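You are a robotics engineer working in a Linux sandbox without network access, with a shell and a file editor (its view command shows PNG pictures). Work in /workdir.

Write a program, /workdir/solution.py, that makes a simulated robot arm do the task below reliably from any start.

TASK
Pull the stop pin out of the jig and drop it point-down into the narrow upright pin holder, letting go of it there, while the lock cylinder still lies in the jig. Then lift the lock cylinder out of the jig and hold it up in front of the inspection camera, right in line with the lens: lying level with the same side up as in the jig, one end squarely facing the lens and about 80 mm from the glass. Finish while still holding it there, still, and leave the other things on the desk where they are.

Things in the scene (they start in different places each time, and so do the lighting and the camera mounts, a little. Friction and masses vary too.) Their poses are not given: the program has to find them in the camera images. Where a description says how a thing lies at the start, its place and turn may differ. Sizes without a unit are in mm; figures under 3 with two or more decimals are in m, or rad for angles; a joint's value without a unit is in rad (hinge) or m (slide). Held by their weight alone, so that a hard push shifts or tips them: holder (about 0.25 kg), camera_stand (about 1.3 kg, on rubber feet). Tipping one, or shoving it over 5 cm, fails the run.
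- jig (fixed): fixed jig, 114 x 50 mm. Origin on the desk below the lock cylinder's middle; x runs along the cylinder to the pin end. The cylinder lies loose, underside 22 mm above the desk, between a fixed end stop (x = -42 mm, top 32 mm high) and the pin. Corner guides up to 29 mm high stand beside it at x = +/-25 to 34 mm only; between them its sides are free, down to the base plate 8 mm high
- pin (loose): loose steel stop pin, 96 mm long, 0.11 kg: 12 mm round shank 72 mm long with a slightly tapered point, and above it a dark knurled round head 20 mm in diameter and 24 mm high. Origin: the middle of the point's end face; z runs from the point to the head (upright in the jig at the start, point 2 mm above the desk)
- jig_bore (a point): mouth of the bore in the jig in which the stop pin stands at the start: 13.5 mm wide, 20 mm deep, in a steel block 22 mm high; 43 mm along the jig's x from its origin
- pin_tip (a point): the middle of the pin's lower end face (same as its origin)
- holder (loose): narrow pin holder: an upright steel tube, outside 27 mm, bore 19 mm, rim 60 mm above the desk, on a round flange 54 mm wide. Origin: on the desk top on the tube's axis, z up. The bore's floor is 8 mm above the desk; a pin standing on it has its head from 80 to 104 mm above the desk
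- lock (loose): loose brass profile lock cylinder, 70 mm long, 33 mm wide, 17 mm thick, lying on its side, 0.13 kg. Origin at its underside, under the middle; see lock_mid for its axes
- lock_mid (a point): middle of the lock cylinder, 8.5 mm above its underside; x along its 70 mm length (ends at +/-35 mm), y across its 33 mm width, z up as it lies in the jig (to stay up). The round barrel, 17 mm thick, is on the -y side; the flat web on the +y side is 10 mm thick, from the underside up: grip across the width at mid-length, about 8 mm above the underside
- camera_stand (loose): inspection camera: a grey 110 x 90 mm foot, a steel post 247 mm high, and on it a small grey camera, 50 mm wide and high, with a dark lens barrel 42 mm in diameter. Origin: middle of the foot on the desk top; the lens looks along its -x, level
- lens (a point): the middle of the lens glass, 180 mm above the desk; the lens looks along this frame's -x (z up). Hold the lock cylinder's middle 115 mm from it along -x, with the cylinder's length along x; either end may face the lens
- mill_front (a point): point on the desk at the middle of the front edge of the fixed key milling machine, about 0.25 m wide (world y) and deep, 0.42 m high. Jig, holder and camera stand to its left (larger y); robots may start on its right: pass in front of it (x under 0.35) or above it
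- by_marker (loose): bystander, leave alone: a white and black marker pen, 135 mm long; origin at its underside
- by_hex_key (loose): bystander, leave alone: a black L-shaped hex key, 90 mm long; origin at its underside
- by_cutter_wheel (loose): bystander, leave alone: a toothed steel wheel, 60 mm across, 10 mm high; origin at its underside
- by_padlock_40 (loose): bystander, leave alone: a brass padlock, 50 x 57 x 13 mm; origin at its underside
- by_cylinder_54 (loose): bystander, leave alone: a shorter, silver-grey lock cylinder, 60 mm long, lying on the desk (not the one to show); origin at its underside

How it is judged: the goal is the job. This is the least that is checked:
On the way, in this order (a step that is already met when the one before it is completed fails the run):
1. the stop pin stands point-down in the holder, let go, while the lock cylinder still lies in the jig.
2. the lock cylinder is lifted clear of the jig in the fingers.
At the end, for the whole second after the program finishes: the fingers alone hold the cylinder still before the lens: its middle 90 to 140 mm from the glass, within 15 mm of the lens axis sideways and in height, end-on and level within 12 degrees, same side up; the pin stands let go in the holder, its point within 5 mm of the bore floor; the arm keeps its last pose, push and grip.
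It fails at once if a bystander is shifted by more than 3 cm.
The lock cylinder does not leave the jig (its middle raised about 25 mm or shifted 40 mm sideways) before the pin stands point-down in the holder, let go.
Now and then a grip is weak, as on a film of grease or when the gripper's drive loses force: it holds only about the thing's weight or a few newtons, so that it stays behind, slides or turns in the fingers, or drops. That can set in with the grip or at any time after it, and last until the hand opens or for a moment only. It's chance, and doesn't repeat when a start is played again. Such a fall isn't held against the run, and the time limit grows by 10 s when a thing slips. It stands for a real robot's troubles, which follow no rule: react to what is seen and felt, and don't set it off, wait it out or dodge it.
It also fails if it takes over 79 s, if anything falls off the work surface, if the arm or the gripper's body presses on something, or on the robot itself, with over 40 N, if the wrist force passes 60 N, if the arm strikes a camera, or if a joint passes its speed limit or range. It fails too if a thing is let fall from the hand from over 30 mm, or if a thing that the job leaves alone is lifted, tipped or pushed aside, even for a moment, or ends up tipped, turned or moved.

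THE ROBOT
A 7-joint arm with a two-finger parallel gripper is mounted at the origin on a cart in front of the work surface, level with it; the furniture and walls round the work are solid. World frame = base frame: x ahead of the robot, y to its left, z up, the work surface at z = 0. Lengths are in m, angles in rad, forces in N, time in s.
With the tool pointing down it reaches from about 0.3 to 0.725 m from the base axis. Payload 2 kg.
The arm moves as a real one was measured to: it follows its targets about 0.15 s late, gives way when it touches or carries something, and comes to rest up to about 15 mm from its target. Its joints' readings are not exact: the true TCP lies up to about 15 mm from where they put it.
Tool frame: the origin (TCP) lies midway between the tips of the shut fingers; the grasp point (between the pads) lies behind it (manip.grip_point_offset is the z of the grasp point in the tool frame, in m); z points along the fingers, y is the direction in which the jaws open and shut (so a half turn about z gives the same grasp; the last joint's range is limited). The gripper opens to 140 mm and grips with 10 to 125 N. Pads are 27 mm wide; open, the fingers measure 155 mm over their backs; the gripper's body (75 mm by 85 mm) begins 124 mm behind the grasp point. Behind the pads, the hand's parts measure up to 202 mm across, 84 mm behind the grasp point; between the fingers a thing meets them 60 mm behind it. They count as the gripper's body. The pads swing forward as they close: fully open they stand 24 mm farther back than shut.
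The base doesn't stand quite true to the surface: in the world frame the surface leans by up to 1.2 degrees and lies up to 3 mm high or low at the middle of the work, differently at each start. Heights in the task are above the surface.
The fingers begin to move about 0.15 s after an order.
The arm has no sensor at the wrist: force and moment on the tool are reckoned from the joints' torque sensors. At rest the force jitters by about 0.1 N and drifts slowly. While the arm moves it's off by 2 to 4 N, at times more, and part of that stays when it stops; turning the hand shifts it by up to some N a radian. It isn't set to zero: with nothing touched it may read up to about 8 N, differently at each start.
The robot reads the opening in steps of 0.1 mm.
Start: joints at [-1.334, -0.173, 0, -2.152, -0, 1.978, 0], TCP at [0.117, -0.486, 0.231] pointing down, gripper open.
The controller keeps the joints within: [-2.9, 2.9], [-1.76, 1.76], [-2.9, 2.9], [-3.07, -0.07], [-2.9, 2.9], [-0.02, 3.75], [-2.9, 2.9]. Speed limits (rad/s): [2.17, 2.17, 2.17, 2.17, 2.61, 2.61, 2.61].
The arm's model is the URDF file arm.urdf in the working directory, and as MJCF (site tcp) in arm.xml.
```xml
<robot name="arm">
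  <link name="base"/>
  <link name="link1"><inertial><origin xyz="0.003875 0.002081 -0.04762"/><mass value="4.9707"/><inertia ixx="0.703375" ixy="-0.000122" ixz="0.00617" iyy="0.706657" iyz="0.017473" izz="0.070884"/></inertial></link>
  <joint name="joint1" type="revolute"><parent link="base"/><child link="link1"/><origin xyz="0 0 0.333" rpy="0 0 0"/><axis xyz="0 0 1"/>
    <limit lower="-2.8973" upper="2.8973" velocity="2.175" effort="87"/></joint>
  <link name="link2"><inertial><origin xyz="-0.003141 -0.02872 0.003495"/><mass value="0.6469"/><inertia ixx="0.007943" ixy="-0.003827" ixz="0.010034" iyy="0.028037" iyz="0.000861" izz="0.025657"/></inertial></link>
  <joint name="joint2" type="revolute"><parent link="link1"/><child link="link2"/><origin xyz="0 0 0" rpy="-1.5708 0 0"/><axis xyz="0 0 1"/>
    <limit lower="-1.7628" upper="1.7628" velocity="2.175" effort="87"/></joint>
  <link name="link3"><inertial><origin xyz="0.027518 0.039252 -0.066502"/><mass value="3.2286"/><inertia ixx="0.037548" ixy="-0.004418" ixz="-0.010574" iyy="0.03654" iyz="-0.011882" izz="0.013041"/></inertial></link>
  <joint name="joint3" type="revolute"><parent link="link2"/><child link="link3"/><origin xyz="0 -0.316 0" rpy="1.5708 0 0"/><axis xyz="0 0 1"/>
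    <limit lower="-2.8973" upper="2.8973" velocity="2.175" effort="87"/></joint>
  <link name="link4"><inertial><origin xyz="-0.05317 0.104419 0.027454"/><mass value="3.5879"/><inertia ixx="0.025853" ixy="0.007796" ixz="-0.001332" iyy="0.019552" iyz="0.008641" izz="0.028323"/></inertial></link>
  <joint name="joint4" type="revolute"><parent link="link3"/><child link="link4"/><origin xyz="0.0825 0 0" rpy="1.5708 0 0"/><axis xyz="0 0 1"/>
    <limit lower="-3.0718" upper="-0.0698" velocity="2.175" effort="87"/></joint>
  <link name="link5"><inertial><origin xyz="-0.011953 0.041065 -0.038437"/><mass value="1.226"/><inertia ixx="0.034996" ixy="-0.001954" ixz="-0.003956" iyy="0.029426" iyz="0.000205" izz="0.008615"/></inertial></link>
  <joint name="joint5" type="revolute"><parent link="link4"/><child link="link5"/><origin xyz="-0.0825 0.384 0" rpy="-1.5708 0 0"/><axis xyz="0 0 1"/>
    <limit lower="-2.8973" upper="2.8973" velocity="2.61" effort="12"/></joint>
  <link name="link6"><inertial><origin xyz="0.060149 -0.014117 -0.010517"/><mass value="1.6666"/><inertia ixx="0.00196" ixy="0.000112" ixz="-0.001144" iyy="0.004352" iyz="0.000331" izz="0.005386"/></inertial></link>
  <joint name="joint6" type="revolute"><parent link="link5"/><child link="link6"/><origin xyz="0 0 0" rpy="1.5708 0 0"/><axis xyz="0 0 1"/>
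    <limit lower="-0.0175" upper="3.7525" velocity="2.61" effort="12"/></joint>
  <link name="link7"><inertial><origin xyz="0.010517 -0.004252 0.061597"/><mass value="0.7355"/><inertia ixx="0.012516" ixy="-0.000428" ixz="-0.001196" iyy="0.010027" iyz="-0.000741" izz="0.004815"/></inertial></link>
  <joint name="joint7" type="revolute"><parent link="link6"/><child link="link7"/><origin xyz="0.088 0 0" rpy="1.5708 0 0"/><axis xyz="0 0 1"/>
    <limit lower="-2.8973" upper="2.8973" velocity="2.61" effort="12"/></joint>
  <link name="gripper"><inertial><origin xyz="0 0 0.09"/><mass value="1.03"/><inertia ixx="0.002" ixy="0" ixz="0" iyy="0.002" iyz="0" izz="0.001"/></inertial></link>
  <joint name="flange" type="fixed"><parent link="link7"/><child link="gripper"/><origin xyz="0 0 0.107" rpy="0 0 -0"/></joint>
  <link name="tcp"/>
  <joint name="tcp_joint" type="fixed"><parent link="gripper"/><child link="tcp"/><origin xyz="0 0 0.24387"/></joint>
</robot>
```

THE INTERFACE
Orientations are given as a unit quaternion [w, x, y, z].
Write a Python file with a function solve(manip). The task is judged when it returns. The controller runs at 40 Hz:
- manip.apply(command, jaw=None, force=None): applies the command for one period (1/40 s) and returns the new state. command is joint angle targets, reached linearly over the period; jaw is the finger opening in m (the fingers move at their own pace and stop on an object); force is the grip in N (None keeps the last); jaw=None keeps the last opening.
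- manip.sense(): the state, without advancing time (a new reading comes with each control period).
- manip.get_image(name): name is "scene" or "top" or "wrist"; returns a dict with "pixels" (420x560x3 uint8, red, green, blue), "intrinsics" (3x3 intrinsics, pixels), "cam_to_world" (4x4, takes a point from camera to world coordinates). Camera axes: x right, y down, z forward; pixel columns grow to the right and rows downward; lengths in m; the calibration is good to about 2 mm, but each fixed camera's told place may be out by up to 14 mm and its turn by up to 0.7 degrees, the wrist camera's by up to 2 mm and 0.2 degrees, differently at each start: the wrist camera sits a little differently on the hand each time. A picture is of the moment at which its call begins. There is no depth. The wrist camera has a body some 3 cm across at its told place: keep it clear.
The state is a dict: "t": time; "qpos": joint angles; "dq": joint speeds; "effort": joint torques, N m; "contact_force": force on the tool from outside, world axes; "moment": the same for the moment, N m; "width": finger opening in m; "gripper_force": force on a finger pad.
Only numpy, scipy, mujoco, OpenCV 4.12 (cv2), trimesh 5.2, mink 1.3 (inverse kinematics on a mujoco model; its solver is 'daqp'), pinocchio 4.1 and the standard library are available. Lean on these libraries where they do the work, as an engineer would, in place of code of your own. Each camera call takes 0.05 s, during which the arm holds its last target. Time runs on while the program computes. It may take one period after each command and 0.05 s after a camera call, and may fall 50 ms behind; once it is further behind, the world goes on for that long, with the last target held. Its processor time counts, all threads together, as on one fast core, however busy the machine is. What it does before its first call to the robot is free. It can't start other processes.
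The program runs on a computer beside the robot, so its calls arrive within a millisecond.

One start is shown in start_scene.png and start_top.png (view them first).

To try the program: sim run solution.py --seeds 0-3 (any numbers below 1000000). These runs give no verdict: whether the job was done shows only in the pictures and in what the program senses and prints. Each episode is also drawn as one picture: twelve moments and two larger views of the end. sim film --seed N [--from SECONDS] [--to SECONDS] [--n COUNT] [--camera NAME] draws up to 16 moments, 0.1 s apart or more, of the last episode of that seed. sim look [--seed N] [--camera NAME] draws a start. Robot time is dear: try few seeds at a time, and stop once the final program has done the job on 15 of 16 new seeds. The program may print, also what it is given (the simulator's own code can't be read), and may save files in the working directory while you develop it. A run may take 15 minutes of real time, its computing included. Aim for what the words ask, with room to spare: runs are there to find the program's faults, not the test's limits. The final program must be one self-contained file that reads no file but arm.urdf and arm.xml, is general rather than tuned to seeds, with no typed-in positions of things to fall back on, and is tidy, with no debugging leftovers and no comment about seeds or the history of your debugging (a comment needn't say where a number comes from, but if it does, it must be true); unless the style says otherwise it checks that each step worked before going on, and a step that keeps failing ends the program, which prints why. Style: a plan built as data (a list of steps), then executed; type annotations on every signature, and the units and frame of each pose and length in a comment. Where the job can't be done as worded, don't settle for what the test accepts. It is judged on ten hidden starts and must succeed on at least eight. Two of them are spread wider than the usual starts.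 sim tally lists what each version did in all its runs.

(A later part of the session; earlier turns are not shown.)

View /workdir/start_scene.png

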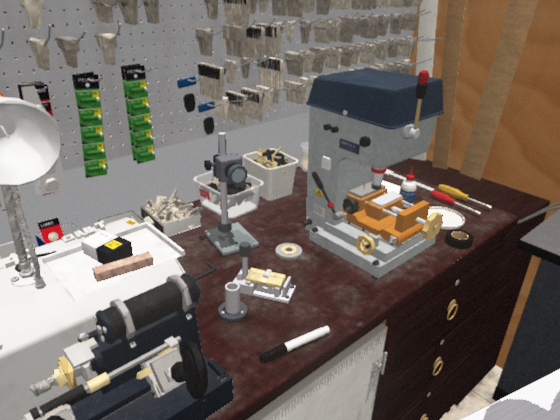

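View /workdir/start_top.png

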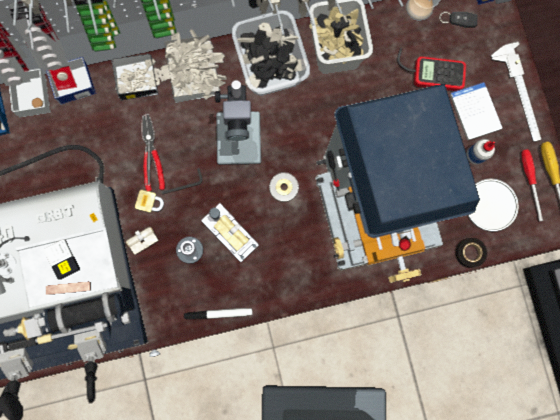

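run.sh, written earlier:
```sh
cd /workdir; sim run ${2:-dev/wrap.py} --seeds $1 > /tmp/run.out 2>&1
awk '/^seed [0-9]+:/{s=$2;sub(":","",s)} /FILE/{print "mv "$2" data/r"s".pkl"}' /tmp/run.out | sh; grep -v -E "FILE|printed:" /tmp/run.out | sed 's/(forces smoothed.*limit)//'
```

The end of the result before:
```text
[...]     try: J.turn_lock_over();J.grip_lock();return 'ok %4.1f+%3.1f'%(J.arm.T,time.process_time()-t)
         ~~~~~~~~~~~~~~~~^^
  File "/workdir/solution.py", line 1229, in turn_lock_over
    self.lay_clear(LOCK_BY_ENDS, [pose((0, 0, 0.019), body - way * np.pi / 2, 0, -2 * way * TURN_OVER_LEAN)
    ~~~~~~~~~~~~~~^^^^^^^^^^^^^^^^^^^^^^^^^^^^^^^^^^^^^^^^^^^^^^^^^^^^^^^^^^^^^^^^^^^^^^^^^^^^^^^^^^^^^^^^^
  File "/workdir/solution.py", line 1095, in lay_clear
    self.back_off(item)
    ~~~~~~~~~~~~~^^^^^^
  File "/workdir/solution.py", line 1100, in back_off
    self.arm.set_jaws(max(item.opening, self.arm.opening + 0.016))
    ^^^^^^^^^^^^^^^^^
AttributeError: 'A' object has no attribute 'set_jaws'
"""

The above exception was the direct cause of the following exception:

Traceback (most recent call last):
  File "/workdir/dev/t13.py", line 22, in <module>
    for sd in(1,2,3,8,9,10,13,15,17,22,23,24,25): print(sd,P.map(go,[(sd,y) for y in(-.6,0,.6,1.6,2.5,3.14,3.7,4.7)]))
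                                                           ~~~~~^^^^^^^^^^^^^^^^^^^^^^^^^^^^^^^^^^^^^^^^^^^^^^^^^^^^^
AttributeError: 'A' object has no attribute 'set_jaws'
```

```bash
cd /workdir; sed -i 's/squeeze=0;T=0/squeeze=0;T=0;set_jaws=lambda s,w:0/' dev/t13.py; OMP_NUM_THREADS=1 python dev/t13.py
```

```text
1 ['take       ', 'ok 12.3+0.5', 'take       ', 'ok 15.6+0.4', 'take       ', 'ok 12.3+0.3', 'take       ', 'ok 15.4+0.3']
2 ['take       ', 'take       ', 'take       ', 'ok 15.9+0.2', 'take       ', 'take       ', 'take       ', 'ok 15.6+0.1']
3 ['take       ', 'ok 19.3+0.2', 'ok 13.5+0.3', 'ok 14.6+0.4', 'take       ', 'ok 19.3+0.2', 'ok 13.4+0.4', 'ok 14.4+0.3']
8 ['take       ', 'place      ', 'ok 13.3+0.2', 'ok 17.3+0.2', 'take       ', 'place      ', 'ok 13.3+0.2', 'ok 17.0+0.2']
9 ['take       ', 'take       ', 'ok 13.3+0.3', 'ok 17.7+0.3', 'take       ', 'take       ', 'take       ', 'ok 17.5+0.4']
10 ['take       ', 'ok 13.3+0.2', 'ok 13.7+0.2', 'take       ', 'take       ', 'ok 13.3+0.1', 'ok 13.6+0.2', 'take       ']
13 ['take       ', 'ok 12.0+0.1', 'after      ', 'ok 16.6+0.4', 'take       ', 'ok 12.0+0.1', 'after      ', 'ok 18.0+0.3']
15 ['take       ', 'ok 13.2+0.2', 'ok 14.7+0.1', 'take       ', 'take       ', 'ok 13.2+0.2', 'ok 14.6+0.2', 'take       ']
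17 ['take       ', 'take       ', 'take       ', 'ok 15.6+0.3', 'take       ', 'take       ', 'take       ', 'ok 15.4+0.2']
22 ['take       ', 'take       ', 'ok 13.9+0.2', 'take       ', 'take       ', 'take       ', 'ok 13.7+0.3', 'take       ']
23 ['take       ', 'ok 13.9+0.2', 'ok 13.6+0.2', 'take       ', 'take       ', 'ok 13.9+0.2', 'ok 13.6+0.2', 'take       ']
24 ['take       ', 'take       ', 'take       ', 'ok 15.6+0.3', 'take       ', 'take       ', 'take       ', 'ok 15.3+0.3']
25 ['take       ', 'ok 14.3+0.1', 'ok 13.3+0.2', 'ok 14.8+0.2', 'take       ', 'ok 14.3+0.2', 'ok 13.2+0.2', 'ok 14.5+0.2']
```

```bash
cd /workdir; python - <<'E'
import sys;sys.path.insert(0,'dev');from ed import *
e=Ed()
e.rep(".min(axis=1))[:20]",".min(axis=1))[:100:2]")
e.rep("0.001 * rank)\n            for rank","0.002 * rank)\n            for rank")
e.save()
E
OMP_NUM_THREADS=1 python dev/t13.py | grep -o -E "ok|take|place|after" | sort | uniq -c; rmdir data/lk*;  sh dev/run.sh 25 dev/drop.py; python dev/t12.py 25; python dev/summ.py 25; sim film --seed 25 --from 48 --to 72 --n 16
```

View /workdir/pics/part_7_25.png

```text
      1 after
     50 ok
     53 take
seed 25: ran (60.87 s, 6.64 s of it while the program computed)
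  peaks : {'wrist_N': 6.39, 'joint_speed': 0.55}
    CASE ('show lock', 1.5, 'mirror')
    0.1 s  survey | 1.3 s  pass mill | 4.8 s  look over desk | 6.7 s  look at stand | 8.8 s  find pin | 8.8 s  grip pin | 13.3 s  lift pin | 15.5 s  carry pin | 17.3 s  insert pin | 20.1 s  release pin | 22.1 s  find lock | 22.1 s  grip lock | 26.8 s  lift lock | 29.1 s  show lock | 'show lock' failed: the lock cylinder slipped out of the fingers. | 31.5 s  find lock | 38.5 s  grip lock | 'grip lock' failed: the lock cylinder lies upside down. | 41.7 s  turn lock over | 'turn lock over' failed: the arm has no clear way to get there. | 43.0 s  find lock | 49.5 s  turn lock over | 'turn lock over' failed: the arm has no clear way to get there. | 49.5 s  find lock | 54.4 s  turn lock over | 'turn lock over' failed: the arm has no clear way to get there. | 54.4 s  find lock | 59.4 s  turn lock over | Giving up: 'turn lock over' failed 4 times; the arm has no clear way to get there.
seed 25 drawn, picture: /workdir/pics/film_76_25.png
1 run
25 ['0.82/-0.06', '0.79/0.05', '0.66/0.05']
25 lock in lens [-406.6  -21.3  135. ] [28.1 13.5  0.3] s0.04 clear 30@26 end 182 weak [] 
     t:JIG_W 0.67 t:HOLDE 0.85 t:STAND 0.72 t:HOOD 0.70 w:JIG_W 0.67 w:HOLDE 0.83 w:STAND 0.22 w:PIN_H 0.75 w:PIN 0.53 w:JIG 0.71 w:LOCK 0.02 t:LOCK 0.04
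picture: /workdir/pics/part_7_25.png
```

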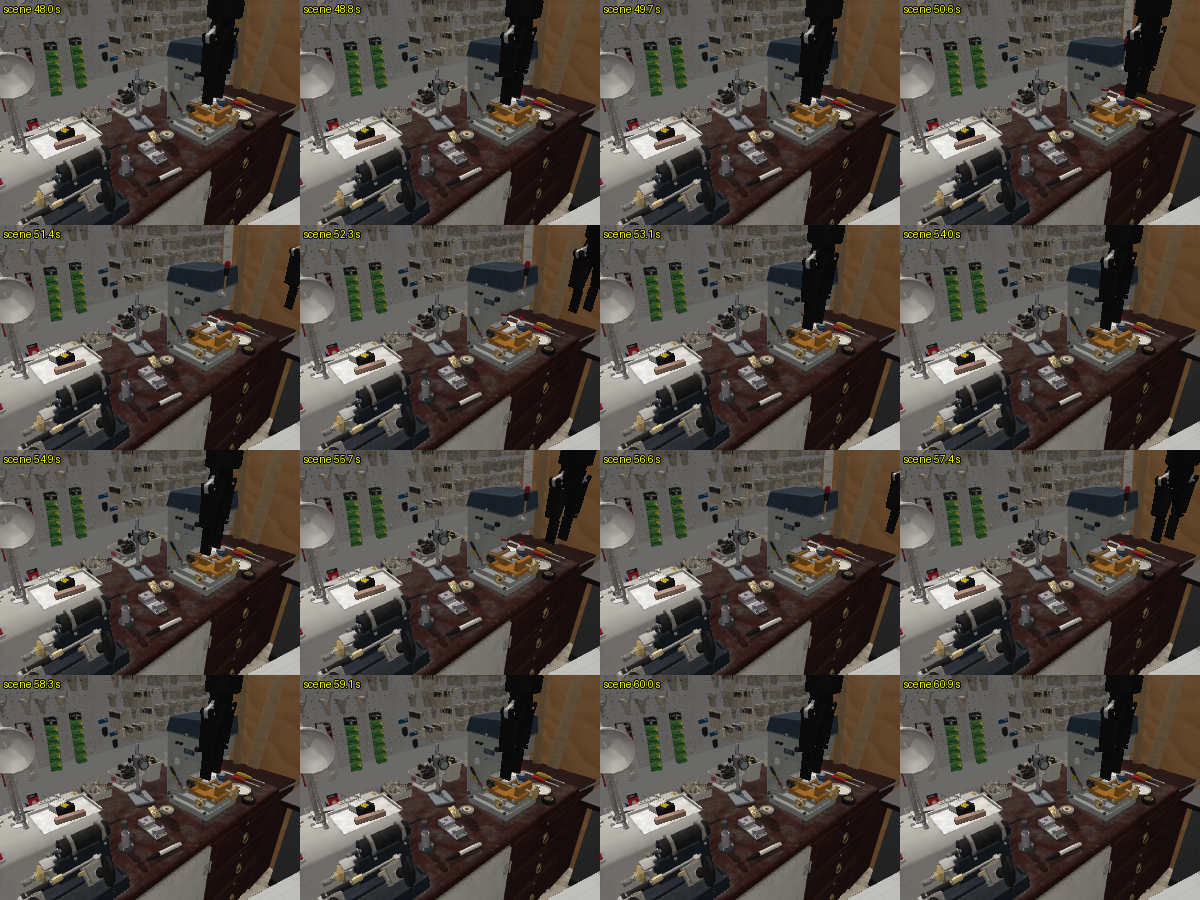

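```bash
cd /workdir; python - <<'E'
import sys,re;sys.path.insert(0,'dev');from ed import *
e=Ed()
e.between("    def turn_lock_over","    def on_show","")
e.between("def lock_is_right_side_up","PLAN = [","")
e.s=re.sub(r'(?m)^(LOCK_BY_ENDS =|TURN_OVER_LEAN =|    Step\("turn lock over"|        self.lock_upside_down = False|        depth \+= 0.024).*\n','',e.s)
e.rep('Job.grip_lock, "turn lock over"','Job.grip_lock, "grip lock"')
e.rep(" and item is not LOCK_BY_ENDS","")
e.rep("depth=0.0145","depth=0.015");e.rep("-0.008, item.depth","-0.003, item.depth")
e.rep("    length_axis: int  # the axis of its own frame that lies along the pads' width","    length_axis: int  # of its own frame")
e.between("        self.lock_upside_down = bool","            raise","        if np.sum(self.grain_in_jig * grain[:, ::-1]) > np.sum(self.grain_in_jig * grain):\n")
e.rep("the lock cylinder lies upside down","the lock cylinder has fallen upside down and cannot be shown the right way up")
e.between("    def grip_lock","    def lift_lock",'''    def lock_grasps(self, hold: Item) -> list[Pose]:
        """Tool poses (world frame) above and at the cylinder; the hand leans only to keep off the mill, here or at the lens."""
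        options, axis = [], self.resting[:3, 0]  # axis: jig frame
        for side, pitch, roll in itertools.product((1, -1), (0, -0.2, -0.35, -0.5, 0.2), (0, -0.07, -0.14, -0.2)):
            grasp = self.grasp(hold, heading(side * axis), pitch, roll)
            above = moved(grasp, (CLEAR_HEIGHT - grasp[2, 3]) * UP)
            shown = self.on_show(np.linalg.inv(grasp) @ self.rest_pose())
            stops = [(above, hold.opening), (grasp, hold.opening), (above, hold.width), (shown, hold.width)]
            options.append(Option(stops, 0.02 * abs(pitch) + roll ** 2 + 0.1 * (grasp[0, 0] < 0)))
        return self.choose(options)[:2]

    def grip_lock(self) -> None:
        if over_jig(self.resting[:3, 3]):  # keep the fingers between the corner guides
            along = float(np.clip(-self.resting[0, 3] * self.resting[0, 0], -0.02, 0.02))  # m, the cylinder's frame
            hold = CYLINDER._replace(handle=(along, *CYLINDER.handle[1:]))
        else:
            hold = max(FALLEN_LOCK_HOLDS, key=self.finger_room)
        try:
            above, grasp = self.lock_grasps(hold)
        except StepFailed:
            self.blocked.add(hold.handle)
            raise
        self.take(hold, above, grasp, 0.04)

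''')
e.save()
E
cat > dev/t14.py <<'E'
import sys,glob;sys.path[:0]=['.','dev']
from t13 import *
np.set_printoptions(precision=2,suppress=True,linewidth=200)
def sv(f):
    D=pickle.load(open(f,'rb'))
    class M: sense=lambda s:D['s'];get_image=lambda s,n:D[n]
    J=Job(M());r=[];sa=J.sight_all;J.sight_all=lambda *a:r.append(len(sa(*a)));J.survey();return f[-8:],J.estimate.state[28:],r,J.mill[:2,3],round(heading(J.mill[:,0]),2)
def go(i):
    r=np.random.default_rng(i);J=mk(13);x=J.estimate.state;u=r.uniform;Mi=np.linalg.inv(J.mill)
    while 1:
        x[28:]=u(.40,.59),u(.11,.36),u(-.85,.6),u(.38,.63),u(.2,.42),0,u(.66,.81),u(.14,.31),u(-.42,.42)
        T=J.estimate.thing;ym=lambda n,p=(0,0,0):carry(Mi@T(n),p)[1]-.093
        if np.hypot(*(x[28:30]-x[31:33]))>.08 and ym('jig')>.07 and ym('holder')<.375 and np.hypot(*(x[28:30]-x[34:36]))>.14 and np.hypot(*(x[31:33]-x[34:36]))>.12 and ym('stand')>.04: break
    rep='%s jig %.0f show %.0f'%(x[28:],ym('jig')*1e3,ym('stand',(-.155,0,0))*1e3)
    J.shoot=lambda n:0;J.sight_all=lambda *a:['stand'];J.sight=lambda *a:1;J.find_mill=lambda g:0;J.see_held=lambda i:J.held
    def ins():
        for h in(.085,.008): J.arm.move(J.over_holder(J.arm.tool,J.held,h))
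        J.back_off(STOP_PIN);J.resting=LOCK_IN_JIG
    def show(): J.choose([Option([(J.on_show(J.held),.033)],0)])
    J.resting=PIN_IN_JIG
    for f in(J.look_over_desk,J.look_at_stand,J.grip_pin,J.lift_pin,J.carry_pin,ins,J.grip_lock,J.lift_lock,show):
        try: f()
        except StepFailed as e: return f.__name__+' '+rep
P=Pool(4)
if len(sys.argv)>1:
  for r in P.map(sv,sorted(glob.glob('data/probe*')+glob.glob('data/start*'))): print(*r)
R=[r for r in P.map(go,range(300)) if r];print(len(R));print('\n'.join(sorted(R)))
E
OMP_NUM_THREADS=1 python dev/t14.py 1
```

```text
0076.pkl [ 0.49  0.27 -0.16  0.54  0.36  0.11  0.74  0.25 -0.06] [3, 3] [ 0.63 -0.04] 0.27
2946.pkl [ 0.49  0.13  0.29  0.48  0.31  0.05  0.69  0.19 -0.14] [3, 3] [ 0.64 -0.02] 0.27
5071.pkl [ 0.51  0.22  0.37  0.51  0.33 -0.03  0.74  0.18 -0.12] [3, 3] [ 0.63 -0.03] 0.27
5626.pkl [ 0.53  0.23 -0.57  0.43  0.4   0.13  0.74  0.23 -0.19] [3, 3] [ 0.63 -0.03] 0.26
3230.pkl [ 0.53  0.28 -0.41  0.43  0.37  0.06  0.74  0.25  0.06] [3, 3] [ 0.63 -0.02] 0.27
6975.pkl [ 0.52  0.18 -0.55  0.48  0.37  0.03  0.75  0.24 -0.26] [3, 3] [ 0.63 -0.03] 0.27
7545.pkl [ 0.49  0.26 -0.14  0.45  0.36 -0.06  0.72  0.25 -0.04] [3, 3] [ 0.65 -0.03] 0.28
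8560.pkl [ 0.47  0.18 -0.2   0.45  0.32  0.09  0.74  0.18  0.29] [3, 3] [ 0.62 -0.03] 0.26
5618.pkl [0.5  0.28 0.17 0.41 0.37 0.   0.74 0.2  0.08] [3, 3] [ 0.64 -0.03] 0.27
9446.pkl [ 0.53  0.19 -0.03  0.42  0.36  0.09  0.68  0.25  0.14] [3, 3] [ 0.64 -0.02] 0.27
0537.pkl [ 0.56  0.27  0.05  0.47  0.35 -0.03  0.74  0.23  0.24] [3, 3] [ 0.63 -0.03] 0.27
1118.pkl [ 0.43  0.16 -0.38  0.48  0.32  0.08  0.77  0.14  0.04] [3, 3] [ 0.62 -0.02] 0.27
t_12.pkl [ 0.51  0.22 -0.64  0.46  0.38 -0.01  0.77  0.18 -0.19] [3, 3] [ 0.63 -0.02] 0.27
t_13.pkl [ 0.48  0.12  0.02  0.45  0.26 -0.06  0.73  0.18 -0.  ] [3, 3] [ 0.64 -0.03] 0.28
t_14.pkl [ 0.55  0.15  0.3   0.5   0.26 -0.04  0.74  0.26 -0.12] [3, 3] [ 0.63 -0.01] 0.27
t_15.pkl [ 0.46  0.13 -0.33  0.54  0.35  0.14  0.73  0.22  0.27] [3, 3] [ 0.63 -0.03] 0.27
t_16.pkl [ 0.48  0.25  0.15  0.42  0.38  0.05  0.74  0.24 -0.14] [3, 3] [ 0.63 -0.02] 0.27
t_17.pkl [ 0.55  0.18 -0.    0.46  0.29  0.    0.74  0.27 -0.19] [3, 3] [ 0.63 -0.02] 0.27
t_18.pkl [ 0.5   0.18 -0.53  0.6   0.29  0.13  0.77  0.2   0.08] [3, 3] [ 0.63 -0.02] 0.26
t_19.pkl [0.49 0.34 0.14 0.51 0.26 0.06 0.76 0.17 0.27] [3, 3] [ 0.63 -0.02] 0.27
t_20.pkl [ 0.48  0.28 -0.23  0.42  0.38 -0.05  0.74  0.26 -0.24] [3, 3] [ 0.63 -0.03] 0.28
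t_21.pkl [ 0.51  0.17 -0.12  0.58  0.32  0.09  0.77  0.18 -0.1 ] [3, 3] [ 0.64 -0.02] 0.29
t_22.pkl [ 0.49  0.22 -0.2   0.46  0.39  0.07  0.7   0.25  0.24] [3, 3] [ 0.63 -0.03] 0.27
t_23.pkl [ 0.53  0.27 -0.45  0.48  0.37  0.07  0.77  0.17  0.13] [3, 3] [ 0.62 -0.03] 0.26
t_24.pkl [ 0.48  0.14  0.19  0.53  0.3   0.1   0.72  0.19 -0.19] [3, 3] [ 0.62 -0.02] 0.27
t_25.pkl [ 0.51  0.24  0.17  0.47  0.37  0.11  0.73  0.19 -0.05] [3, 3] [ 0.63 -0.03] 0.28
t_26.pkl [0.44 0.14 0.31 0.5  0.36 0.1  0.68 0.25 0.24] [3, 3] [ 0.62 -0.01] 0.27
t_27.pkl [ 0.53  0.27  0.1   0.49  0.35  0.05  0.75  0.23 -0.03] [3, 3] [ 0.64 -0.02] 0.27
t_28.pkl [ 0.44  0.32  0.12  0.56  0.33  0.04  0.74  0.24 -0.28] [3, 3] [ 0.63 -0.01] 0.27
t_29.pkl [ 0.46  0.22 -0.22  0.53  0.33  0.08  0.74  0.18  0.28] [3, 3] [ 0.64 -0.02] 0.28
t_30.pkl [ 0.46  0.27 -0.15  0.57  0.23  0.04  0.76  0.23  0.23] [3, 3] [ 0.62 -0.02] 0.27
t_31.pkl [0.47 0.17 0.34 0.44 0.31 0.06 0.77 0.17 0.2 ] [3, 3] [ 0.63 -0.03] 0.26
t_32.pkl [ 0.52  0.23  0.12  0.49  0.34  0.14  0.74  0.26 -0.16] [3, 3] [ 0.63 -0.02] 0.27
t_33.pkl [ 0.51  0.16 -0.26  0.47  0.33  0.07  0.77  0.17 -0.04] [3, 3] [ 0.63 -0.03] 0.27
t_34.pkl [0.45 0.23 0.14 0.49 0.36 0.07 0.78 0.2  0.26] [3, 3] [ 0.63 -0.03] 0.27
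t_35.pkl [ 0.48  0.21  0.29  0.59  0.3   0.1   0.7   0.22 -0.24] [3, 3] [ 0.64 -0.04] 0.27
12
grip_pin [ 0.48  0.11 -0.66  0.59  0.31  0.    0.76  0.26 -0.19] jig 83 show 218
grip_pin [ 0.52  0.12 -0.63  0.43  0.31  0.    0.72  0.22  0.15] jig 82 show 140
grip_pin [ 0.52  0.12 -0.82  0.59  0.33  0.    0.69  0.27 -0.2 ] jig 81 show 248
grip_pin [ 0.53  0.11 -0.5   0.48  0.31  0.    0.67  0.18  0.18] jig 74 show 114
grip_pin [ 0.53  0.12 -0.53  0.43  0.24  0.    0.78  0.3  -0.19] jig 82 show 251
grip_pin [ 0.54  0.11 -0.8   0.53  0.33  0.    0.69  0.25  0.23] jig 71 show 165
grip_pin [ 0.54  0.12 -0.85  0.57  0.26  0.    0.75  0.28  0.2 ] jig 77 show 182
grip_pin [ 0.55  0.12 -0.42  0.4   0.27  0.    0.67  0.3   0.27] jig 78 show 214
grip_pin [ 0.56  0.12 -0.49  0.54  0.33  0.    0.74  0.23 -0.11] jig 74 show 187
grip_pin [ 0.56  0.13 -0.42  0.43  0.4   0.    0.73  0.16 -0.37] jig 84 show 160
grip_pin [ 0.56  0.13 -0.43  0.44  0.23  0.    0.75  0.23  0.02] jig 82 show 168
grip_pin [ 0.57  0.13 -0.45  0.54  0.41  0.    0.67  0.25  0.23] jig 77 show 169
```

```bash
cd /workdir; python - <<'E'
import sys,re;sys.path.insert(0,'dev');from ed import *
e=Ed()
e.rep("[(slim + turn, 0.0, 0.005 * abs(turn)) for turn in np.arange(-1.6, 1.7, 0.2)]","[(slim + turn, pitch, 0.005 * abs(turn) + 0.03 * abs(pitch))\n                    for turn in np.arange(-2.0, 1.7, 0.2) for pitch in (0, -0.2, -0.4)]")
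e.save()
E
OMP_NUM_THREADS=1 python dev/t14.py; awk 'length>120{print FILENAME":"NR": "length}' solution.py; sed -n '1,560p' solution.py | cut -c1-200 > /tmp/p1; head -c 29000 /tmp/p1
```

```bash
cd /workdir; sleep 3; sed -n '545,1010p' solution.py
```

```bash
cd /workdir; sleep 3; sed -n '1011,1400p' solution.py
```

```text
0

solution.py:307: 122
solution.py:603: 126
solution.py:696: 122
solution.py:944: 123
solution.py:1038: 122
solution.py:1111: 121
solution.py:1118: 122
solution.py:1222: 128
"""Move the stop pin from the jig into its holder, then show the lock cylinder to the inspection camera.

Conventions, unless a comment says otherwise: lengths in m, angles in rad, forces in N, time in s.
A Pose is a 4x4 matrix that takes points from a thing's own frame (as in the task text) to the
world frame (the robot's base: x ahead, y left, z up). "Tool frame" has its origin at the TCP.
Image positions and lengths are in pixels (px), as (column, row).
"""
from __future__ import annotations

import itertools
from collections import Counter, deque
from typing import Any, Callable, Iterable, NamedTuple, Sequence

import cv2
import mink
import mujoco
import numpy as np
from scipy.interpolate import CubicSpline
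from scipy.spatial.transform import Rotation

cv2.setNumThreads(1)

Array = np.ndarray
Pose = np.ndarray
UP = np.array([0.0, 0.0, 1.0])  # world frame


class StepFailed(Exception):
    """A step did not have its effect; the message says what was seen or felt instead."""


class Lost(StepFailed):
    """The pin or the lock cylinder is not where it was thought to be, and the fingers are empty."""


# ------------------------------------------------------------------------------------ geometry

def pose(position: Sequence[float] = (0, 0, 0), yaw: float = 0.0, pitch: float = 0.0, roll: float = 0.0) -> Pose:
    """Pose from a position (m) and turns (rad) about z, the new y and the new x, in the caller's frame."""
    out = np.eye(4)
    out[:3, :3] = Rotation.from_euler("ZYX", [yaw, pitch, roll]).as_matrix()
    out[:3, 3] = position
    return out


def moved(frame: Pose, shift: Sequence[float], turn: Sequence[float] = (0, 0, 0)) -> Pose:
    """`frame` shifted (m) and turned about its own origin (rotation vector, rad), both along its parent's axes."""
    out = frame.copy()
    out[:3, :3] = cv2.Rodrigues(np.asarray(turn, float))[0] @ frame[:3, :3]
    out[:3, 3] += shift
    return out


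def carry(frame: Pose, points: Sequence[float] | Array) -> Array:
    """Points (m) taken from `frame` to its parent frame."""
    return np.asarray(points) @ frame[:3, :3].T + frame[:3, 3]


def turn_between(start: Pose, end: Pose) -> Array:
    """Rotation vector (rad, parent axes) that turns `start` into `end`."""
    return Rotation.from_matrix(end[:3, :3] @ start[:3, :3].T).as_rotvec()


def heading(direction: Array) -> float:
    """Angle (rad) of a direction about z, from x."""
    return float(np.arctan2(direction[1], direction[0]))


def unit(vectors: Array) -> Array:
    return vectors / (np.linalg.norm(vectors, axis=-1, keepdims=True) + 1e-12)


# -------------------------------------------------------------------------------------- shapes

class Box(NamedTuple):
    """Box between two corners (mm, the thing's frame); the edges of its top face are looked for."""
    low: tuple[float, float, float]
    high: tuple[float, float, float]


class Rod(NamedTuple):
    """Round bar between the middles of its two ends, and its radius (mm, the thing's frame)."""
    start: tuple[float, float, float]
    end: tuple[float, float, float]
    radius: float


class Shape:
    """A thing made of boxes and rods, which can tell which of its edges an eye sees."""

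    def __init__(self, parts: Sequence[Box | Rod], spacing: float, brass: bool = False) -> None:
        """`spacing`: m between edge samples. A `brass` thing is known by its yellow silhouette alone."""
        self.brass, self.spacing = brass, spacing
        self.rods: list[tuple[Array, Array, float]] = []  # points on the axis, direction, radius (m, own frame)
        points, tangents = [], []
        spec = mujoco.MjSpec()
        for part in parts:
            a, b = np.array(part[0]) / 1000, np.array(part[1]) / 1000  # m, own frame
            if isinstance(part, Box):
                spec.worldbody.add_geom(type=mujoco.mjtGeom.mjGEOM_BOX, pos=(a + b) / 2, size=(b - a) / 2)
                corners = np.array([[a[0], a[1], b[2]], [b[0], a[1], b[2]], b, [a[0], b[1], b[2]]])
                for p, q in zip(corners, np.roll(corners, 1, axis=0)):
                    points.append(self._along(p, q))
                    tangents.append(np.tile(unit(q - p), (len(points[-1]), 1)))
                continue
            radius, axis = part.radius / 1000, unit(b - a)
            spec.worldbody.add_geom(type=mujoco.mjtGeom.mjGEOM_CYLINDER, fromto=np.r_[a, b], size=[radius, 0, 0])
            angles = np.linspace(0, 2 * np.pi, int(2 * np.pi * radius / spacing), endpoint=False)
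            spokes = Rotation.from_rotvec(np.outer(angles, axis)).apply(np.roll(axis, 1))
            slender = np.linalg.norm(b - a) > 0.4 * radius  # a flat disc shows only the rim of its `end`
            for middle in (a, b) if slender else (b,):
                points.append(middle + radius * spokes)
                tangents.append(np.cross(axis, spokes))
            if slender:
                self.rods.append((self._along(a, b), axis, radius))
        self.points, self.tangents = np.vstack(points), np.vstack(tangents)
        self.model = spec.compile()
        self.data = mujoco.MjData(self.model)
        mujoco.mj_forward(self.model, self.data)

    def _along(self, a: Array, b: Array) -> Array:
        count = max(1, round(np.linalg.norm(b - a) / self.spacing))
        return a + np.outer((np.arange(count) + 0.5) / count, b - a)

    def _depths(self, eye: Array, points: Array) -> Array:
        """Distance (m) from `eye` towards each point (own frame) to the shape; inf where the ray misses."""
        geoms, depths = np.zeros(len(points), np.int32), np.zeros(len(points))
        mujoco.mj_multiRay(self.model, self.data, eye, unit(points - eye).ravel(), None, True, -1,
                           geoms, depths, None, len(points), 10.0)
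        return np.where(geoms < 0, np.inf, depths)

    def edges(self, eye: Array) -> tuple[Array, Array]:
        """Points and tangents of the edges seen from `eye` (all m, own frame)."""
        points, tangents = [self.points], [self.tangents]
        for spine, axis, radius in self.rods:
            side = radius * unit(np.cross(axis, spine[0] - eye))
            points += [spine + side, spine - side]
            tangents.append(np.tile(axis, (2 * len(spine), 1)))
        points, tangents = np.vstack(points), np.vstack(tangents)
        seen = self._depths(eye, points) > np.linalg.norm(points - eye, axis=1) - 0.001
        aside = 0.0006 * unit(np.cross(tangents, points - eye))  # m
        beyond = np.maximum(self._depths(eye, points + aside), self._depths(eye, points - aside))
        keep = np.isinf(beyond) if self.brass else seen | (beyond > np.linalg.norm(points - eye, axis=1) + 0.005)
        return points[keep], tangents[keep]


def shifted(parts: Sequence[Box | Rod], offset: Sequence[float]) -> list[Box | Rod]:
    """The parts moved by `offset` (mm, their own frame)."""
    return [type(p)(tuple(np.add(p[0], offset)), tuple(np.add(p[1], offset)), *p[2:]) for p in parts]


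# Parts in mm, in each thing's frame as the task text gives it (for the lock cylinder: lock_mid).
PIN_PARTS = [Rod((0, 0, 1), (0, 0, 72), 6), Rod((0, 0, 72), (0, 0, 96), 10)]
LOCK_PARTS = [Rod((-35, -8, 0), (35, -8, 0), 8.5), Rod((-35, 11.5, -2), (35, 11.5, -2), 5),
              Box((-35, -8, -7), (35, 11.5, 3)), Box((-35, -8, -7), (35, 11.5, -6.9))]
JIG_PARTS = [Box((-54, -25, 0), (60, 25, 8)), Box((22, -25, 8), (60, 25, 22))]
HOLDER_PARTS = [Rod((0, 0, 0), (0, 0, 8), 26.5), Rod((0, 0, 8), (0, 0, 60), 13.5), Rod((0, 0, 59), (0, 0, 60.1), 9.5)]
STAND_PARTS = [Box((-54, -44, 0), (54, 44, 12)), Rod((39, 0, 25), (39, 0, 247), 8),
               Box((-10.5, -24.5, 155), (22, 24.5, 205)), Rod((-10.5, 0, 180), (-28.5, 0, 180), 18),
               Rod((-28.5, 0, 180), (-40, 0, 180), 21), Rod((-39, 0, 180), (-40.5, 0, 180), 16)]
# The mill's frame: on the desk under the middle of its hood, x towards its back, y to the work side.
HOOD_PARTS = [Box((-112, -93, 300), (108, 93, 305)), Box((-96, -80, 305), (96, 80, 365))]

PIN = Shape(PIN_PARTS, 0.002)
PIN_HEAD = Shape(PIN_PARTS[1:], 0.002)
LOCK = Shape(LOCK_PARTS, 0.002, brass=True)
JIG = Shape(JIG_PARTS + shifted(LOCK_PARTS[:3], (0, 0, 30.5)), 0.004)
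JIG_WITH_PIN = Shape(JIG_PARTS + shifted(LOCK_PARTS[:3], (0, 0, 30.5)) + shifted(PIN_PARTS, (43, 0, 2)), 0.004)
HOLDER = Shape(HOLDER_PARTS, 0.0025)
STAND = Shape(STAND_PARTS, 0.005)
HOOD = Shape(HOOD_PARTS, 0.008)

# Room that the arm keeps out of (mm, in the named thing's frame).
KEEP_OUT = {
    "mill": HOOD_PARTS + [
        Box((-105, -88, 0), (108, 88, 340)),  # column, head with its knobs, and the hood's slope
        Box((-150, -115, 0), (108, 118, 85)),  # base and hand wheel
        Box((-195, -60, 0), (80, 105, 170)),  # vice and side lever
        Box((-162, 25, 290), (-95, 76, 428)),  # feed lever
        Box((-205, 512, 0), (125, 900, 30)),  # the machine on the work area's other side: base
        Box((-205, 528, 0), (125, 900, 170)),  # and body
    ],
    "stand": [Box((-55, -45, 0), (55, 45, 12)), Box((25, -14, 0), (53, 14, 247)), Box((-41, -25, 155), (55, 40, 205))],
    "holder": [Box((-27, -27, 0), (27, 27, 8)), Box((-14, -14, 0), (14, 14, 60))],
    "jig": [Box((-54, -25, 0), (60, 25, 39))],
}

PIN_IN_JIG = pose((0.043, 0, 0.002))  # jig frame
PIN_IN_HOLDER = pose((0, 0, 0.008))  # holder frame
RIM_HEIGHT = 0.060  # m, holder frame
PIN_CARRY_HEIGHT = 0.085  # m, holder frame: of the pin's point
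LOCK_IN_JIG = pose((0, 0, 0.0305))  # jig frame
LENS = pose((-0.040, 0, 0.180))  # stand frame
ON_SHOW = LENS @ pose((-0.115, 0, 0))  # stand frame: the lock cylinder with its end 80 mm from the glass


# -------------------------------------------------------------------------------------- vision

class Match(NamedTuple):
    pose: Pose  # world frame
    score: float  # how well the picture shows the shape's edges there, 0 to 1
    information: Array = np.zeros((6, 6))  # inverse covariance of shift (m) and turn (rad), world axes


class View:
    """One calibrated picture, in which shapes are found by their edges."""

    DIRECTIONS = 12  # edge directions told apart over half a turn
    GLARE = 0.5  # px, between white and black
    BLACK = 34  # brightness that the hand's parts stay under
    BORDER = 64  # px of blank margin round the edge maps: the widest search window
    # Red, green and blue to brightness, redness and yellowness.
    OPPONENTS = np.float32([[0.33, 0.34, 0.33], [1.5, -1.5, 0.0], [0.0, 1.0, -1.0]])

    def __init__(self, image: dict[str, Array], camera: Pose, blockers: Sequence[Array] = ()) -> None:
        """`camera`: world frame. `blockers`: corners (m, world frame) of bodies within which black is the hand."""
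        self.camera = camera
        self.intrinsics = image["intrinsics"]
        self.colours = cv2.GaussianBlur(cv2.transform(np.float32(image["pixels"]), self.OPPONENTS), (0, 0), 0.7)
        self.slopes = [cv2.Sobel(self.colours, -1, dx, 1 - dx, scale=1 / 8) for dx in (1, 0)]  # per px
        self.free = np.ones(self.colours.shape[:2], np.uint8)
        for corners in blockers:
            cv2.fillConvexPoly(self.free, cv2.convexHull(np.int32(np.round(self.project(corners)))), 0)
        self.free = cv2.erode(self.free | (self.colours[..., 0] > self.BLACK), np.ones((5, 5), np.uint8))
        self._maps: dict[bool, Array] = {}

    def keep_changes(self, earlier: View) -> None:
        """From now on ignore whatever looks as it did in an earlier picture from the same place."""
        changed = np.uint8(np.linalg.norm(self.colours - earlier.colours, axis=2) > 22)
        changed = cv2.morphologyEx(changed, cv2.MORPH_OPEN, np.ones((2, 2), np.uint8))
        self.free &= cv2.dilate(changed, np.ones((7, 7), np.uint8))
        self._maps.clear()

    def project(self, points: Array) -> Array:
        """World points (m) to image positions (px)."""
        rays = (points - self.camera[:3, 3]) @ self.camera[:3, :3] @ self.intrinsics.T
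        return rays[..., :2] / np.maximum(rays[..., 2:], 1e-3)

    def at_height(self, pixel: Array, height: float) -> Array:
        """World point (m) seen at `pixel` whose world z is `height` (m)."""
        ray = self.camera[:3, :3] @ np.linalg.solve(self.intrinsics, np.r_[pixel, 1.0])
        return self.camera[:3, 3] + ray * (height - self.camera[2, 3]) / ray[2]

    @staticmethod
    def sample(layer: Array, pixels: Array) -> Array:
        """Values of an image at a two-dimensional array of positions (px); 0 outside it."""
        return cv2.remap(layer, np.float32(pixels), None, cv2.INTER_LINEAR)

    def outline(self, shape: Shape, at: Pose) -> tuple[Array, Array, Array, Array]:
        """Edge samples of a shape: world points (m), positions (px), image normals, lengths (px)."""
        points, tangents = shape.edges((self.camera[:3, 3] - at[:3, 3]) @ at[:3, :3])
        world = carry(at, points)
        pixels = self.project(world)
        along = self.project(carry(at, points + shape.spacing * tangents)) - pixels
        return world, pixels, unit(along)[:, ::-1] * [1, -1], np.linalg.norm(along, axis=1)

    @staticmethod
    def _edgeness(across: Array, along: Array) -> Array:
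        """From squared colour slopes across and along a line: 1 on a clear edge, 0 on plain ground."""
        return (across - along) / (across + 3 * along + 16.0)

    def _squared_slope(self, shape: Shape, pixels: Array, normals: Array) -> Array:
        slope = sum(self.sample(self.slopes[i], pixels) * normals[:, i, None, None] for i in (0, 1))
        return slope[..., 2] ** 2 if shape.brass else np.sum(slope ** 2, axis=-1)

    def _edge_maps(self, brass: bool) -> Array:
        if brass not in self._maps:
            dx, dy = (s[..., 2:] if brass else s for s in self.slopes)
            xx, xy, yy = (np.einsum("ijk,ijk->ij", a, b) * self.free for a, b in ((dx, dx), (dx, dy), (dy, dy)))
            maps = []
            for angle in np.arange(self.DIRECTIONS) * np.pi / self.DIRECTIONS:
                c, s = float(np.cos(angle)), float(np.sin(angle))
                across = c * c * xx + 2 * c * s * xy + s * s * yy
                maps.append(np.pad(self._edgeness(across, xx + yy - across), 2 * self.BORDER))
            self._maps[brass] = np.stack(maps)
        return self._maps[brass]

    def support(self, shape: Shape, at: Pose) -> Array:
        """Lengths (px) of the shape's outline at a world pose: on edges of the picture, not hidden, and in all."""
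        _, pixels, normals, lengths = self.outline(shape, at)
        shown = lengths * self.sample(self.free, pixels[:, None])[:, 0]
        across, along = (self._squared_slope(shape, pixels[:, None], n)[:, 0]
                         for n in (normals, normals[:, ::-1] * [1, -1]))
        return np.array([shown @ self._edgeness(across, along), shown.sum(), lengths.sum()])

    def yellowness(self, points: Array) -> Array:
        """Green less blue (0 to 255) at each of these points (m, world frame)."""
        return self.sample(self.colours, self.project(points)[:, None])[:, 0, 2]

    def is_dark_grey(self, points: Array) -> bool:
        """Whether the picture is dark and colourless at most of these points (m, world frame)."""
        brightness, redness, _ = self.sample(self.colours, self.project(points)[:, None])[:, 0].T
        return bool(np.mean((brightness < 190) & (redness <= 0.27 * brightness)) > 0.75)

    def slide(self, shape: Shape, guess: Pose, window: int) -> Match:
        """The best level shift of a world pose within `window` px."""
        _, pixels, normals, lengths = self.outline(shape, guess)
        maps = np.lib.stride_tricks.sliding_window_view(self._edge_maps(shape.brass), (2 * window + 1,) * 2, (1, 2))
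        way = np.int32(np.round(np.arctan2(normals[:, 1], normals[:, 0]) * self.DIRECTIONS / np.pi)) % self.DIRECTIONS
        corner = np.clip(np.round(pixels) + 2 * self.BORDER - window, 0, np.array(maps.shape[2:0:-1]) - 1).astype(int)
        votes = np.einsum("n,nij->ij", np.float32(lengths / lengths.sum()), maps[way, corner[:, 1], corner[:, 0]])
        _, best, _, place = cv2.minMaxLoc(votes)
        middle = carry(guess, shape.points.mean(axis=0))  # m, world frame
        return Match(moved(guess, self.at_height(self.project(middle) + place - window, middle[2]) - middle), best)

    def pull(self, shape: Shape, at: Pose, trust: float) -> tuple[Array, Array]:
        """Normal equations for the shift (m) and turn (rad, world axes) that put the shape on edges within `trust` px."""
        world, pixels, normals, lengths = self.outline(shape, at)
        steps = np.arange(-5.0, 5.1, 0.5)  # px along the normals
        lines = pixels[:, None] + steps[:, None] * normals[:, None]
        slope = np.sqrt(self._squared_slope(shape, lines, normals))
        before, here, after = slope[:, :-4], slope[:, 2:-2], slope[:, 4:]
        peaks = (here >= slope[:, 1:-3]) & (here >= slope[:, 3:-1]) & (self.sample(self.free, lines)[:, 2:-2] > 0)
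        merit = peaks * here ** 2 / (here ** 2 + 25.0) * np.exp(-0.5 * (steps[2:-2] / (1.5 * trust)) ** 2)
        pick = np.arange(len(merit)), merit.argmax(axis=1)
        bend = np.maximum(2 * here[pick] - before[pick] - after[pick], 1e-3)
        miss = steps[2:-2][pick[1]] + np.clip((after[pick] - before[pick]) / (2 * bend), -0.5, 0.5)  # px
        if not shape.brass:  # glare pushes an edge towards its darker side
            sides = self.sample(self.colours, pixels[:, None] + (miss[:, None] + [-2, 2])[..., None] * normals[:, None])
            miss -= self.GLARE * (sides[:, 0, 0] - sides[:, 1, 0]) / 255
        motion = np.eye(6)[:, None, :3] + np.cross(np.eye(6)[:, None, 3:], world - at[:3, 3])
        jacobian = np.sum((self.project(world + 1e-5 * motion) - pixels) * normals, axis=-1) / 1e-5
        weighted = jacobian * merit[pick] * lengths * 0.7
        return weighted @ jacobian.T, weighted @ miss

    def find(self, shape: Shape, guesses: Iterable[Pose], window: int, freedom: Array) -> Match:
        """Slide every guess (world frame) within `window` px and fit the best few."""
        slid = sorted((self.slide(shape, guess, window) for guess in guesses), key=lambda m: -m.score)
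        return best_fit([self], shape, [self.slide(shape, m.pose, 4).pose for m in slid[:6]], freedom)


def score(views: Sequence[View], shape: Shape, at: Pose) -> float:
    """How well the pictures bear the shape out at a world pose; up to half of it may be hidden."""
    on_edges, shown, whole = sum(view.support(shape, at) for view in views)
    return float(on_edges / max(shown, whole / 2))


def fit(views: Sequence[View], shape: Shape, guess: Pose, freedom: Array) -> Match:
    """Pull the shape's edges onto those in the pictures.

    Each row of `freedom` is a way in which the world pose `guess` may be off, by one standard
    deviation: a shift (m) and a turn about its origin (rad), along the world's axes.
    """
    amounts, at = np.zeros(len(freedom)), guess
    for trust in (3.0, 2.0, 1.5, 1.0, 1.0, 0.7):  # px
        information, pull = (sum(terms) for terms in zip(*(view.pull(shape, at, trust) for view in views)))
        amounts += np.linalg.solve(freedom @ information @ freedom.T + np.eye(len(amounts)), freedom @ pull - amounts)
        at = moved(guess, *np.split(amounts @ freedom, 2))
    return Match(at, score(views, shape, at), information)


def best_fit(views: Sequence[View], shape: Shape, guesses: Iterable[Pose], freedom: Array) -> Match:
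    """The best of the fits that start from the most promising guesses (world frame)."""
    promising = sorted(guesses, key=lambda guess: -score(views, shape, guess))[:5]
    fits = [fit(views, shape, guess, freedom) for guess in promising]
    return max(fits, key=lambda m: m.score, default=Match(np.eye(4), 0.0))


def loose(level: float, height: float, lean: float, yaw: float) -> Array:
    """Freedom for View.fit: shift along the desk and up (m), lean and turn about world z (rad)."""
    return np.diag([level, level, height, lean, lean, yaw])


# ---------------------------------------------------------------------------------- kinematics

class Kinematics:
    """The arm's model. Joint angles here are true ones (rad), not readings."""

    # Spheres round the arm's links: body, middle (m, that body's frame), radius (m).
    LINK_SPHERES = [
        ("link4", (0, 0, 0), 0.07), ("link4", (-0.08, 0.09, 0), 0.06), ("link5", (0, 0, -0.22), 0.06),
        ("link5", (0, 0.07, -0.11), 0.045), ("link5", (0, 0.07, 0), 0.06), ("link6", (0, 0, 0), 0.056),
        ("link6", (0.085, 0.035, 0), 0.052), ("link6", (0.085, -0.015, 0), 0.052), ("link7", (0, 0, 0.08), 0.048),
        ("link7", (0.04, 0.062, 0.083), 0.02), ("link7", (0.062, 0.04, 0.083), 0.02),
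        ("gripper", (0, 0, 0.025), 0.04), ("gripper", (0, 0, 0.065), 0.043), ("gripper", (-0.075, 0.021, 0.018), 0.02),
    ]

    def __init__(self) -> None:
        self.model = mujoco.MjModel.from_xml_path("arm.xml")
        self.configuration = mink.Configuration(self.model)
        self.reach = mink.FrameTask("tcp", "site", position_cost=1.0, orientation_cost=0.4, lm_damping=0.1)
        self.posture = mink.PostureTask(self.model, np.array([0, 0, 0.004, 0, 0.002, 0, 0]))
        self.posture.set_target(np.zeros(7))
        self.limits = [mink.ConfigurationLimit(self.model, min_distance_from_limits=0.08)]

    def tool(self, joints: Array) -> Pose:
        """The tool frame in the world frame."""
        self.configuration.update(joints)
        site, out = self.configuration.data.site("tcp"), np.eye(4)
        out[:3, :3], out[:3, 3] = site.xmat.reshape(3, 3), site.xpos
        return out

    def flange_jacobians(self, joints: Array) -> tuple[Array, Array]:
        """Shift (m) and turn (rad) of the flange along the world's axes, per rad of each joint."""
        self.configuration.update(joints)
        shift, turn = np.zeros((3, 7)), np.zeros((3, 7))
        mujoco.mj_jacBody(self.model, self.configuration.data, shift, turn, self.model.body("gripper").id)
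        return shift, turn

    def solve(self, target: Pose, joints: Array) -> Array:
        """Joint angles near `joints` that put the tool at `target` (world frame)."""
        self.configuration.update(joints)
        self.reach.set_target(mink.SE3.from_matrix(target))
        for _ in range(12):
            step = mink.solve_ik(self.configuration, [self.reach, self.posture], 1.0, "daqp", 1e-4, limits=self.limits)
            self.configuration.integrate_inplace(step, 1.0)
            error = self.reach.compute_error(self.configuration)
            if np.linalg.norm(error[:3]) < 2e-4 and np.linalg.norm(error[3:]) < 2e-3:
                return self.configuration.q
        raise StepFailed("the pose is out of the arm's reach")

    def line(self, joints: Array, target: Pose) -> Array:
        """Joint angles along a straight move of the TCP to `target` (world frame), the start included."""
        ends = []
        for frame in (self.tool(joints), target):
            yaw, pitch, roll = Rotation.from_matrix(frame[:3, :3] * [1, -1, -1]).as_euler("ZYX")
            bearing = heading(frame[:3, 3])  # the last joint can turn the hand only half a turn from this
            ends.append(np.r_[frame[:3, 3], bearing + (yaw - bearing + np.pi) % (2 * np.pi) - np.pi, pitch, roll])
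        count = 2 + int(np.max(np.abs(ends[1] - ends[0]) / [0.04, 0.04, 0.04, 0.25, 0.15, 0.15]))
        path = [joints]
        for *position, yaw, pitch, roll in np.linspace(*ends, count)[1:]:
            path.append(self.solve(pose(position, yaw, pitch, roll + np.pi), path[-1]))
        return np.array(path)

    def spheres(self, joints: Array, opening: float) -> tuple[Array, Array]:
        """Middles (m, world frame) and radii (m) of spheres round the arm and the hand behind its pads."""
        half = opening / 2  # m
        fingers = [(0, side * y, z) for side in (1, -1) for y, z in  # m, tool frame
                   ((half + 0.015, -0.07), (0.027 + 0.8 * half, -0.10), (0.039 + 0.4 * half, -0.13), (0.046, -0.155))]
        middles = list(carry(self.tool(joints), fingers))
        for name, middle, _ in self.LINK_SPHERES:
            body = self.configuration.data.body(name)
            middles.append(body.xpos + body.xmat.reshape(3, 3) @ middle)
        return np.array(middles), np.array([0.016] * len(fingers) + [s[2] for s in self.LINK_SPHERES])


def hand_down(position: Sequence[float], yaw: float, pitch: float = 0.0) -> Pose:
    """Tool pose (m, rad, the caller's frame) pointing down; a negative pitch swings the fingers towards tool x."""
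    return pose(position, yaw, pitch, np.pi)


def hand_blockers(tool: Pose, opening: float) -> list[Array]:
    """Corners (m, world frame) of bodies that enclose the pads, finger links and palm."""
    half = opening / 2  # m
    pad = [(y, z) for y in (half, half + 0.011) for z in (0.002, -0.08)]  # m, tool frame
    link = [(half, -0.06), (half + 0.04, -0.06), (0.002, -0.16), (0.07, -0.16)]
    palm = [(y, z) for y in (0, 0.04) for z in (-0.143, -0.16)]
    return [carry(tool, [(x, side * y, z) for x in (-depth, depth) for y, z in part])
            for side in (1, -1) for part, depth in ((pad, 0.015), (link, 0.02), (palm, 0.02))]


# --------------------------------------------------------------------------------- calibration

class Estimate:
    """Kalman filter over the joints' reading errors, the cameras' mounting errors, the desk and the things on it."""

    # Standard deviations at the start. Cameras: shift (m) and turn (rad) in the camera's frame. Desk: height (m),
    # pitch and roll (rad) in the world frame. Things: x, y (m) and yaw (rad) in the desk's frame.
    SPREADS = {"joints": [0.015] * 7, "wrist": [0.001] * 3 + [0.002] * 3, "top": [0.008] * 3 + [0.007] * 3,
               "scene": [0.008] * 3 + [0.007] * 3, "desk": [0.002, 0.012, 0.012],
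               "jig": [0.1, 0.1, 0.3], "holder": [0.1, 0.1, 0.3], "stand": [0.1, 0.1, 0.3]}

    def __init__(self, kinematics: Kinematics) -> None:
        self.kinematics = kinematics
        stops = np.cumsum([len(spread) for spread in self.SPREADS.values()])
        self.part = {name: slice(stop - len(spread), stop) for (name, spread), stop in zip(self.SPREADS.items(), stops)}
        self.state = np.zeros(stops[-1])
        self.covariance = np.diag(np.concatenate(list(self.SPREADS.values())) ** 2)

    @property
    def joint_errors(self) -> Array:
        """True joint angles less their readings (rad)."""
        return self.state[self.part["joints"]]

    def put(self, name: str, at: Pose) -> None:
        """Start a thing off at a world pose."""
        self.state[self.part[name]] = at[0, 3], at[1, 3], heading(at[:3, 0])

    def loosen(self, name: str) -> None:
        """Allow that a thing may have been nudged by some 10 mm."""
        self.covariance[self.part[name], self.part[name]] += 0.01 ** 2 * np.eye(3)

    def desk(self) -> Pose:
        """The desk's frame: the world frame raised and leant, about the jig, onto the desk top."""
        height, pitch, roll = self.state[self.part["desk"]]
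        x, y, _ = self.state[self.part["jig"]]
        return moved(np.eye(4), (x, y, height), (roll, pitch, 0)) @ moved(np.eye(4), (-x, -y, 0))

    def thing(self, name: str) -> Pose:
        """World pose of the jig, the holder or the stand."""
        x, y, yaw = self.state[self.part[name]]
        return self.desk() @ moved(np.eye(4), (x, y, 0), (0, 0, yaw))

    def camera(self, name: str, told: Pose, readings: Array) -> Pose:
        """A camera's world pose from its told one and the joint readings (rad) of the same moment."""
        if name == "wrist":
            tool = self.kinematics.tool
            told = tool(readings + self.joint_errors) @ np.linalg.inv(tool(readings)) @ told
        return told @ moved(np.eye(4), *np.split(self.state[self.part[name]], 2))

    def learn(self, name: str, match: Match, shot: Shot) -> bool:
        """Take in a sighting of a thing; False if it is too far from what is known to be believed."""
        def expected() -> Pose:
            camera = self.camera(shot.name, shot.image["cam_to_world"], shot.readings)
            return shot.view.camera @ np.linalg.inv(camera) @ self.thing(name)

        def offset(to: Pose) -> Array:
            return np.r_[to[:3, 3] - base[:3, 3], turn_between(base, to)]

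        base, state, columns = expected(), self.state, []
        for nudge in 1e-4 * np.eye(len(state)):
            self.state = state + nudge
            columns.append(offset(expected()) / 1e-4)
        self.state, jacobian, surprise = state, np.array(columns).T, offset(match.pose)
        # The shapes are not exact, least of all in scale, which tells their distance.
        floor = np.diag([0.0003] * 3 + [0.005] * 3) ** 2
        sight = 0.01 * (match.pose[:3, 3] - shot.view.camera[:3, 3])  # m, world frame
        floor[:3, :3] += np.outer(sight, sight)
        spread = floor + jacobian @ self.covariance @ jacobian.T
        weight = np.linalg.solve(np.eye(6) + match.in
```

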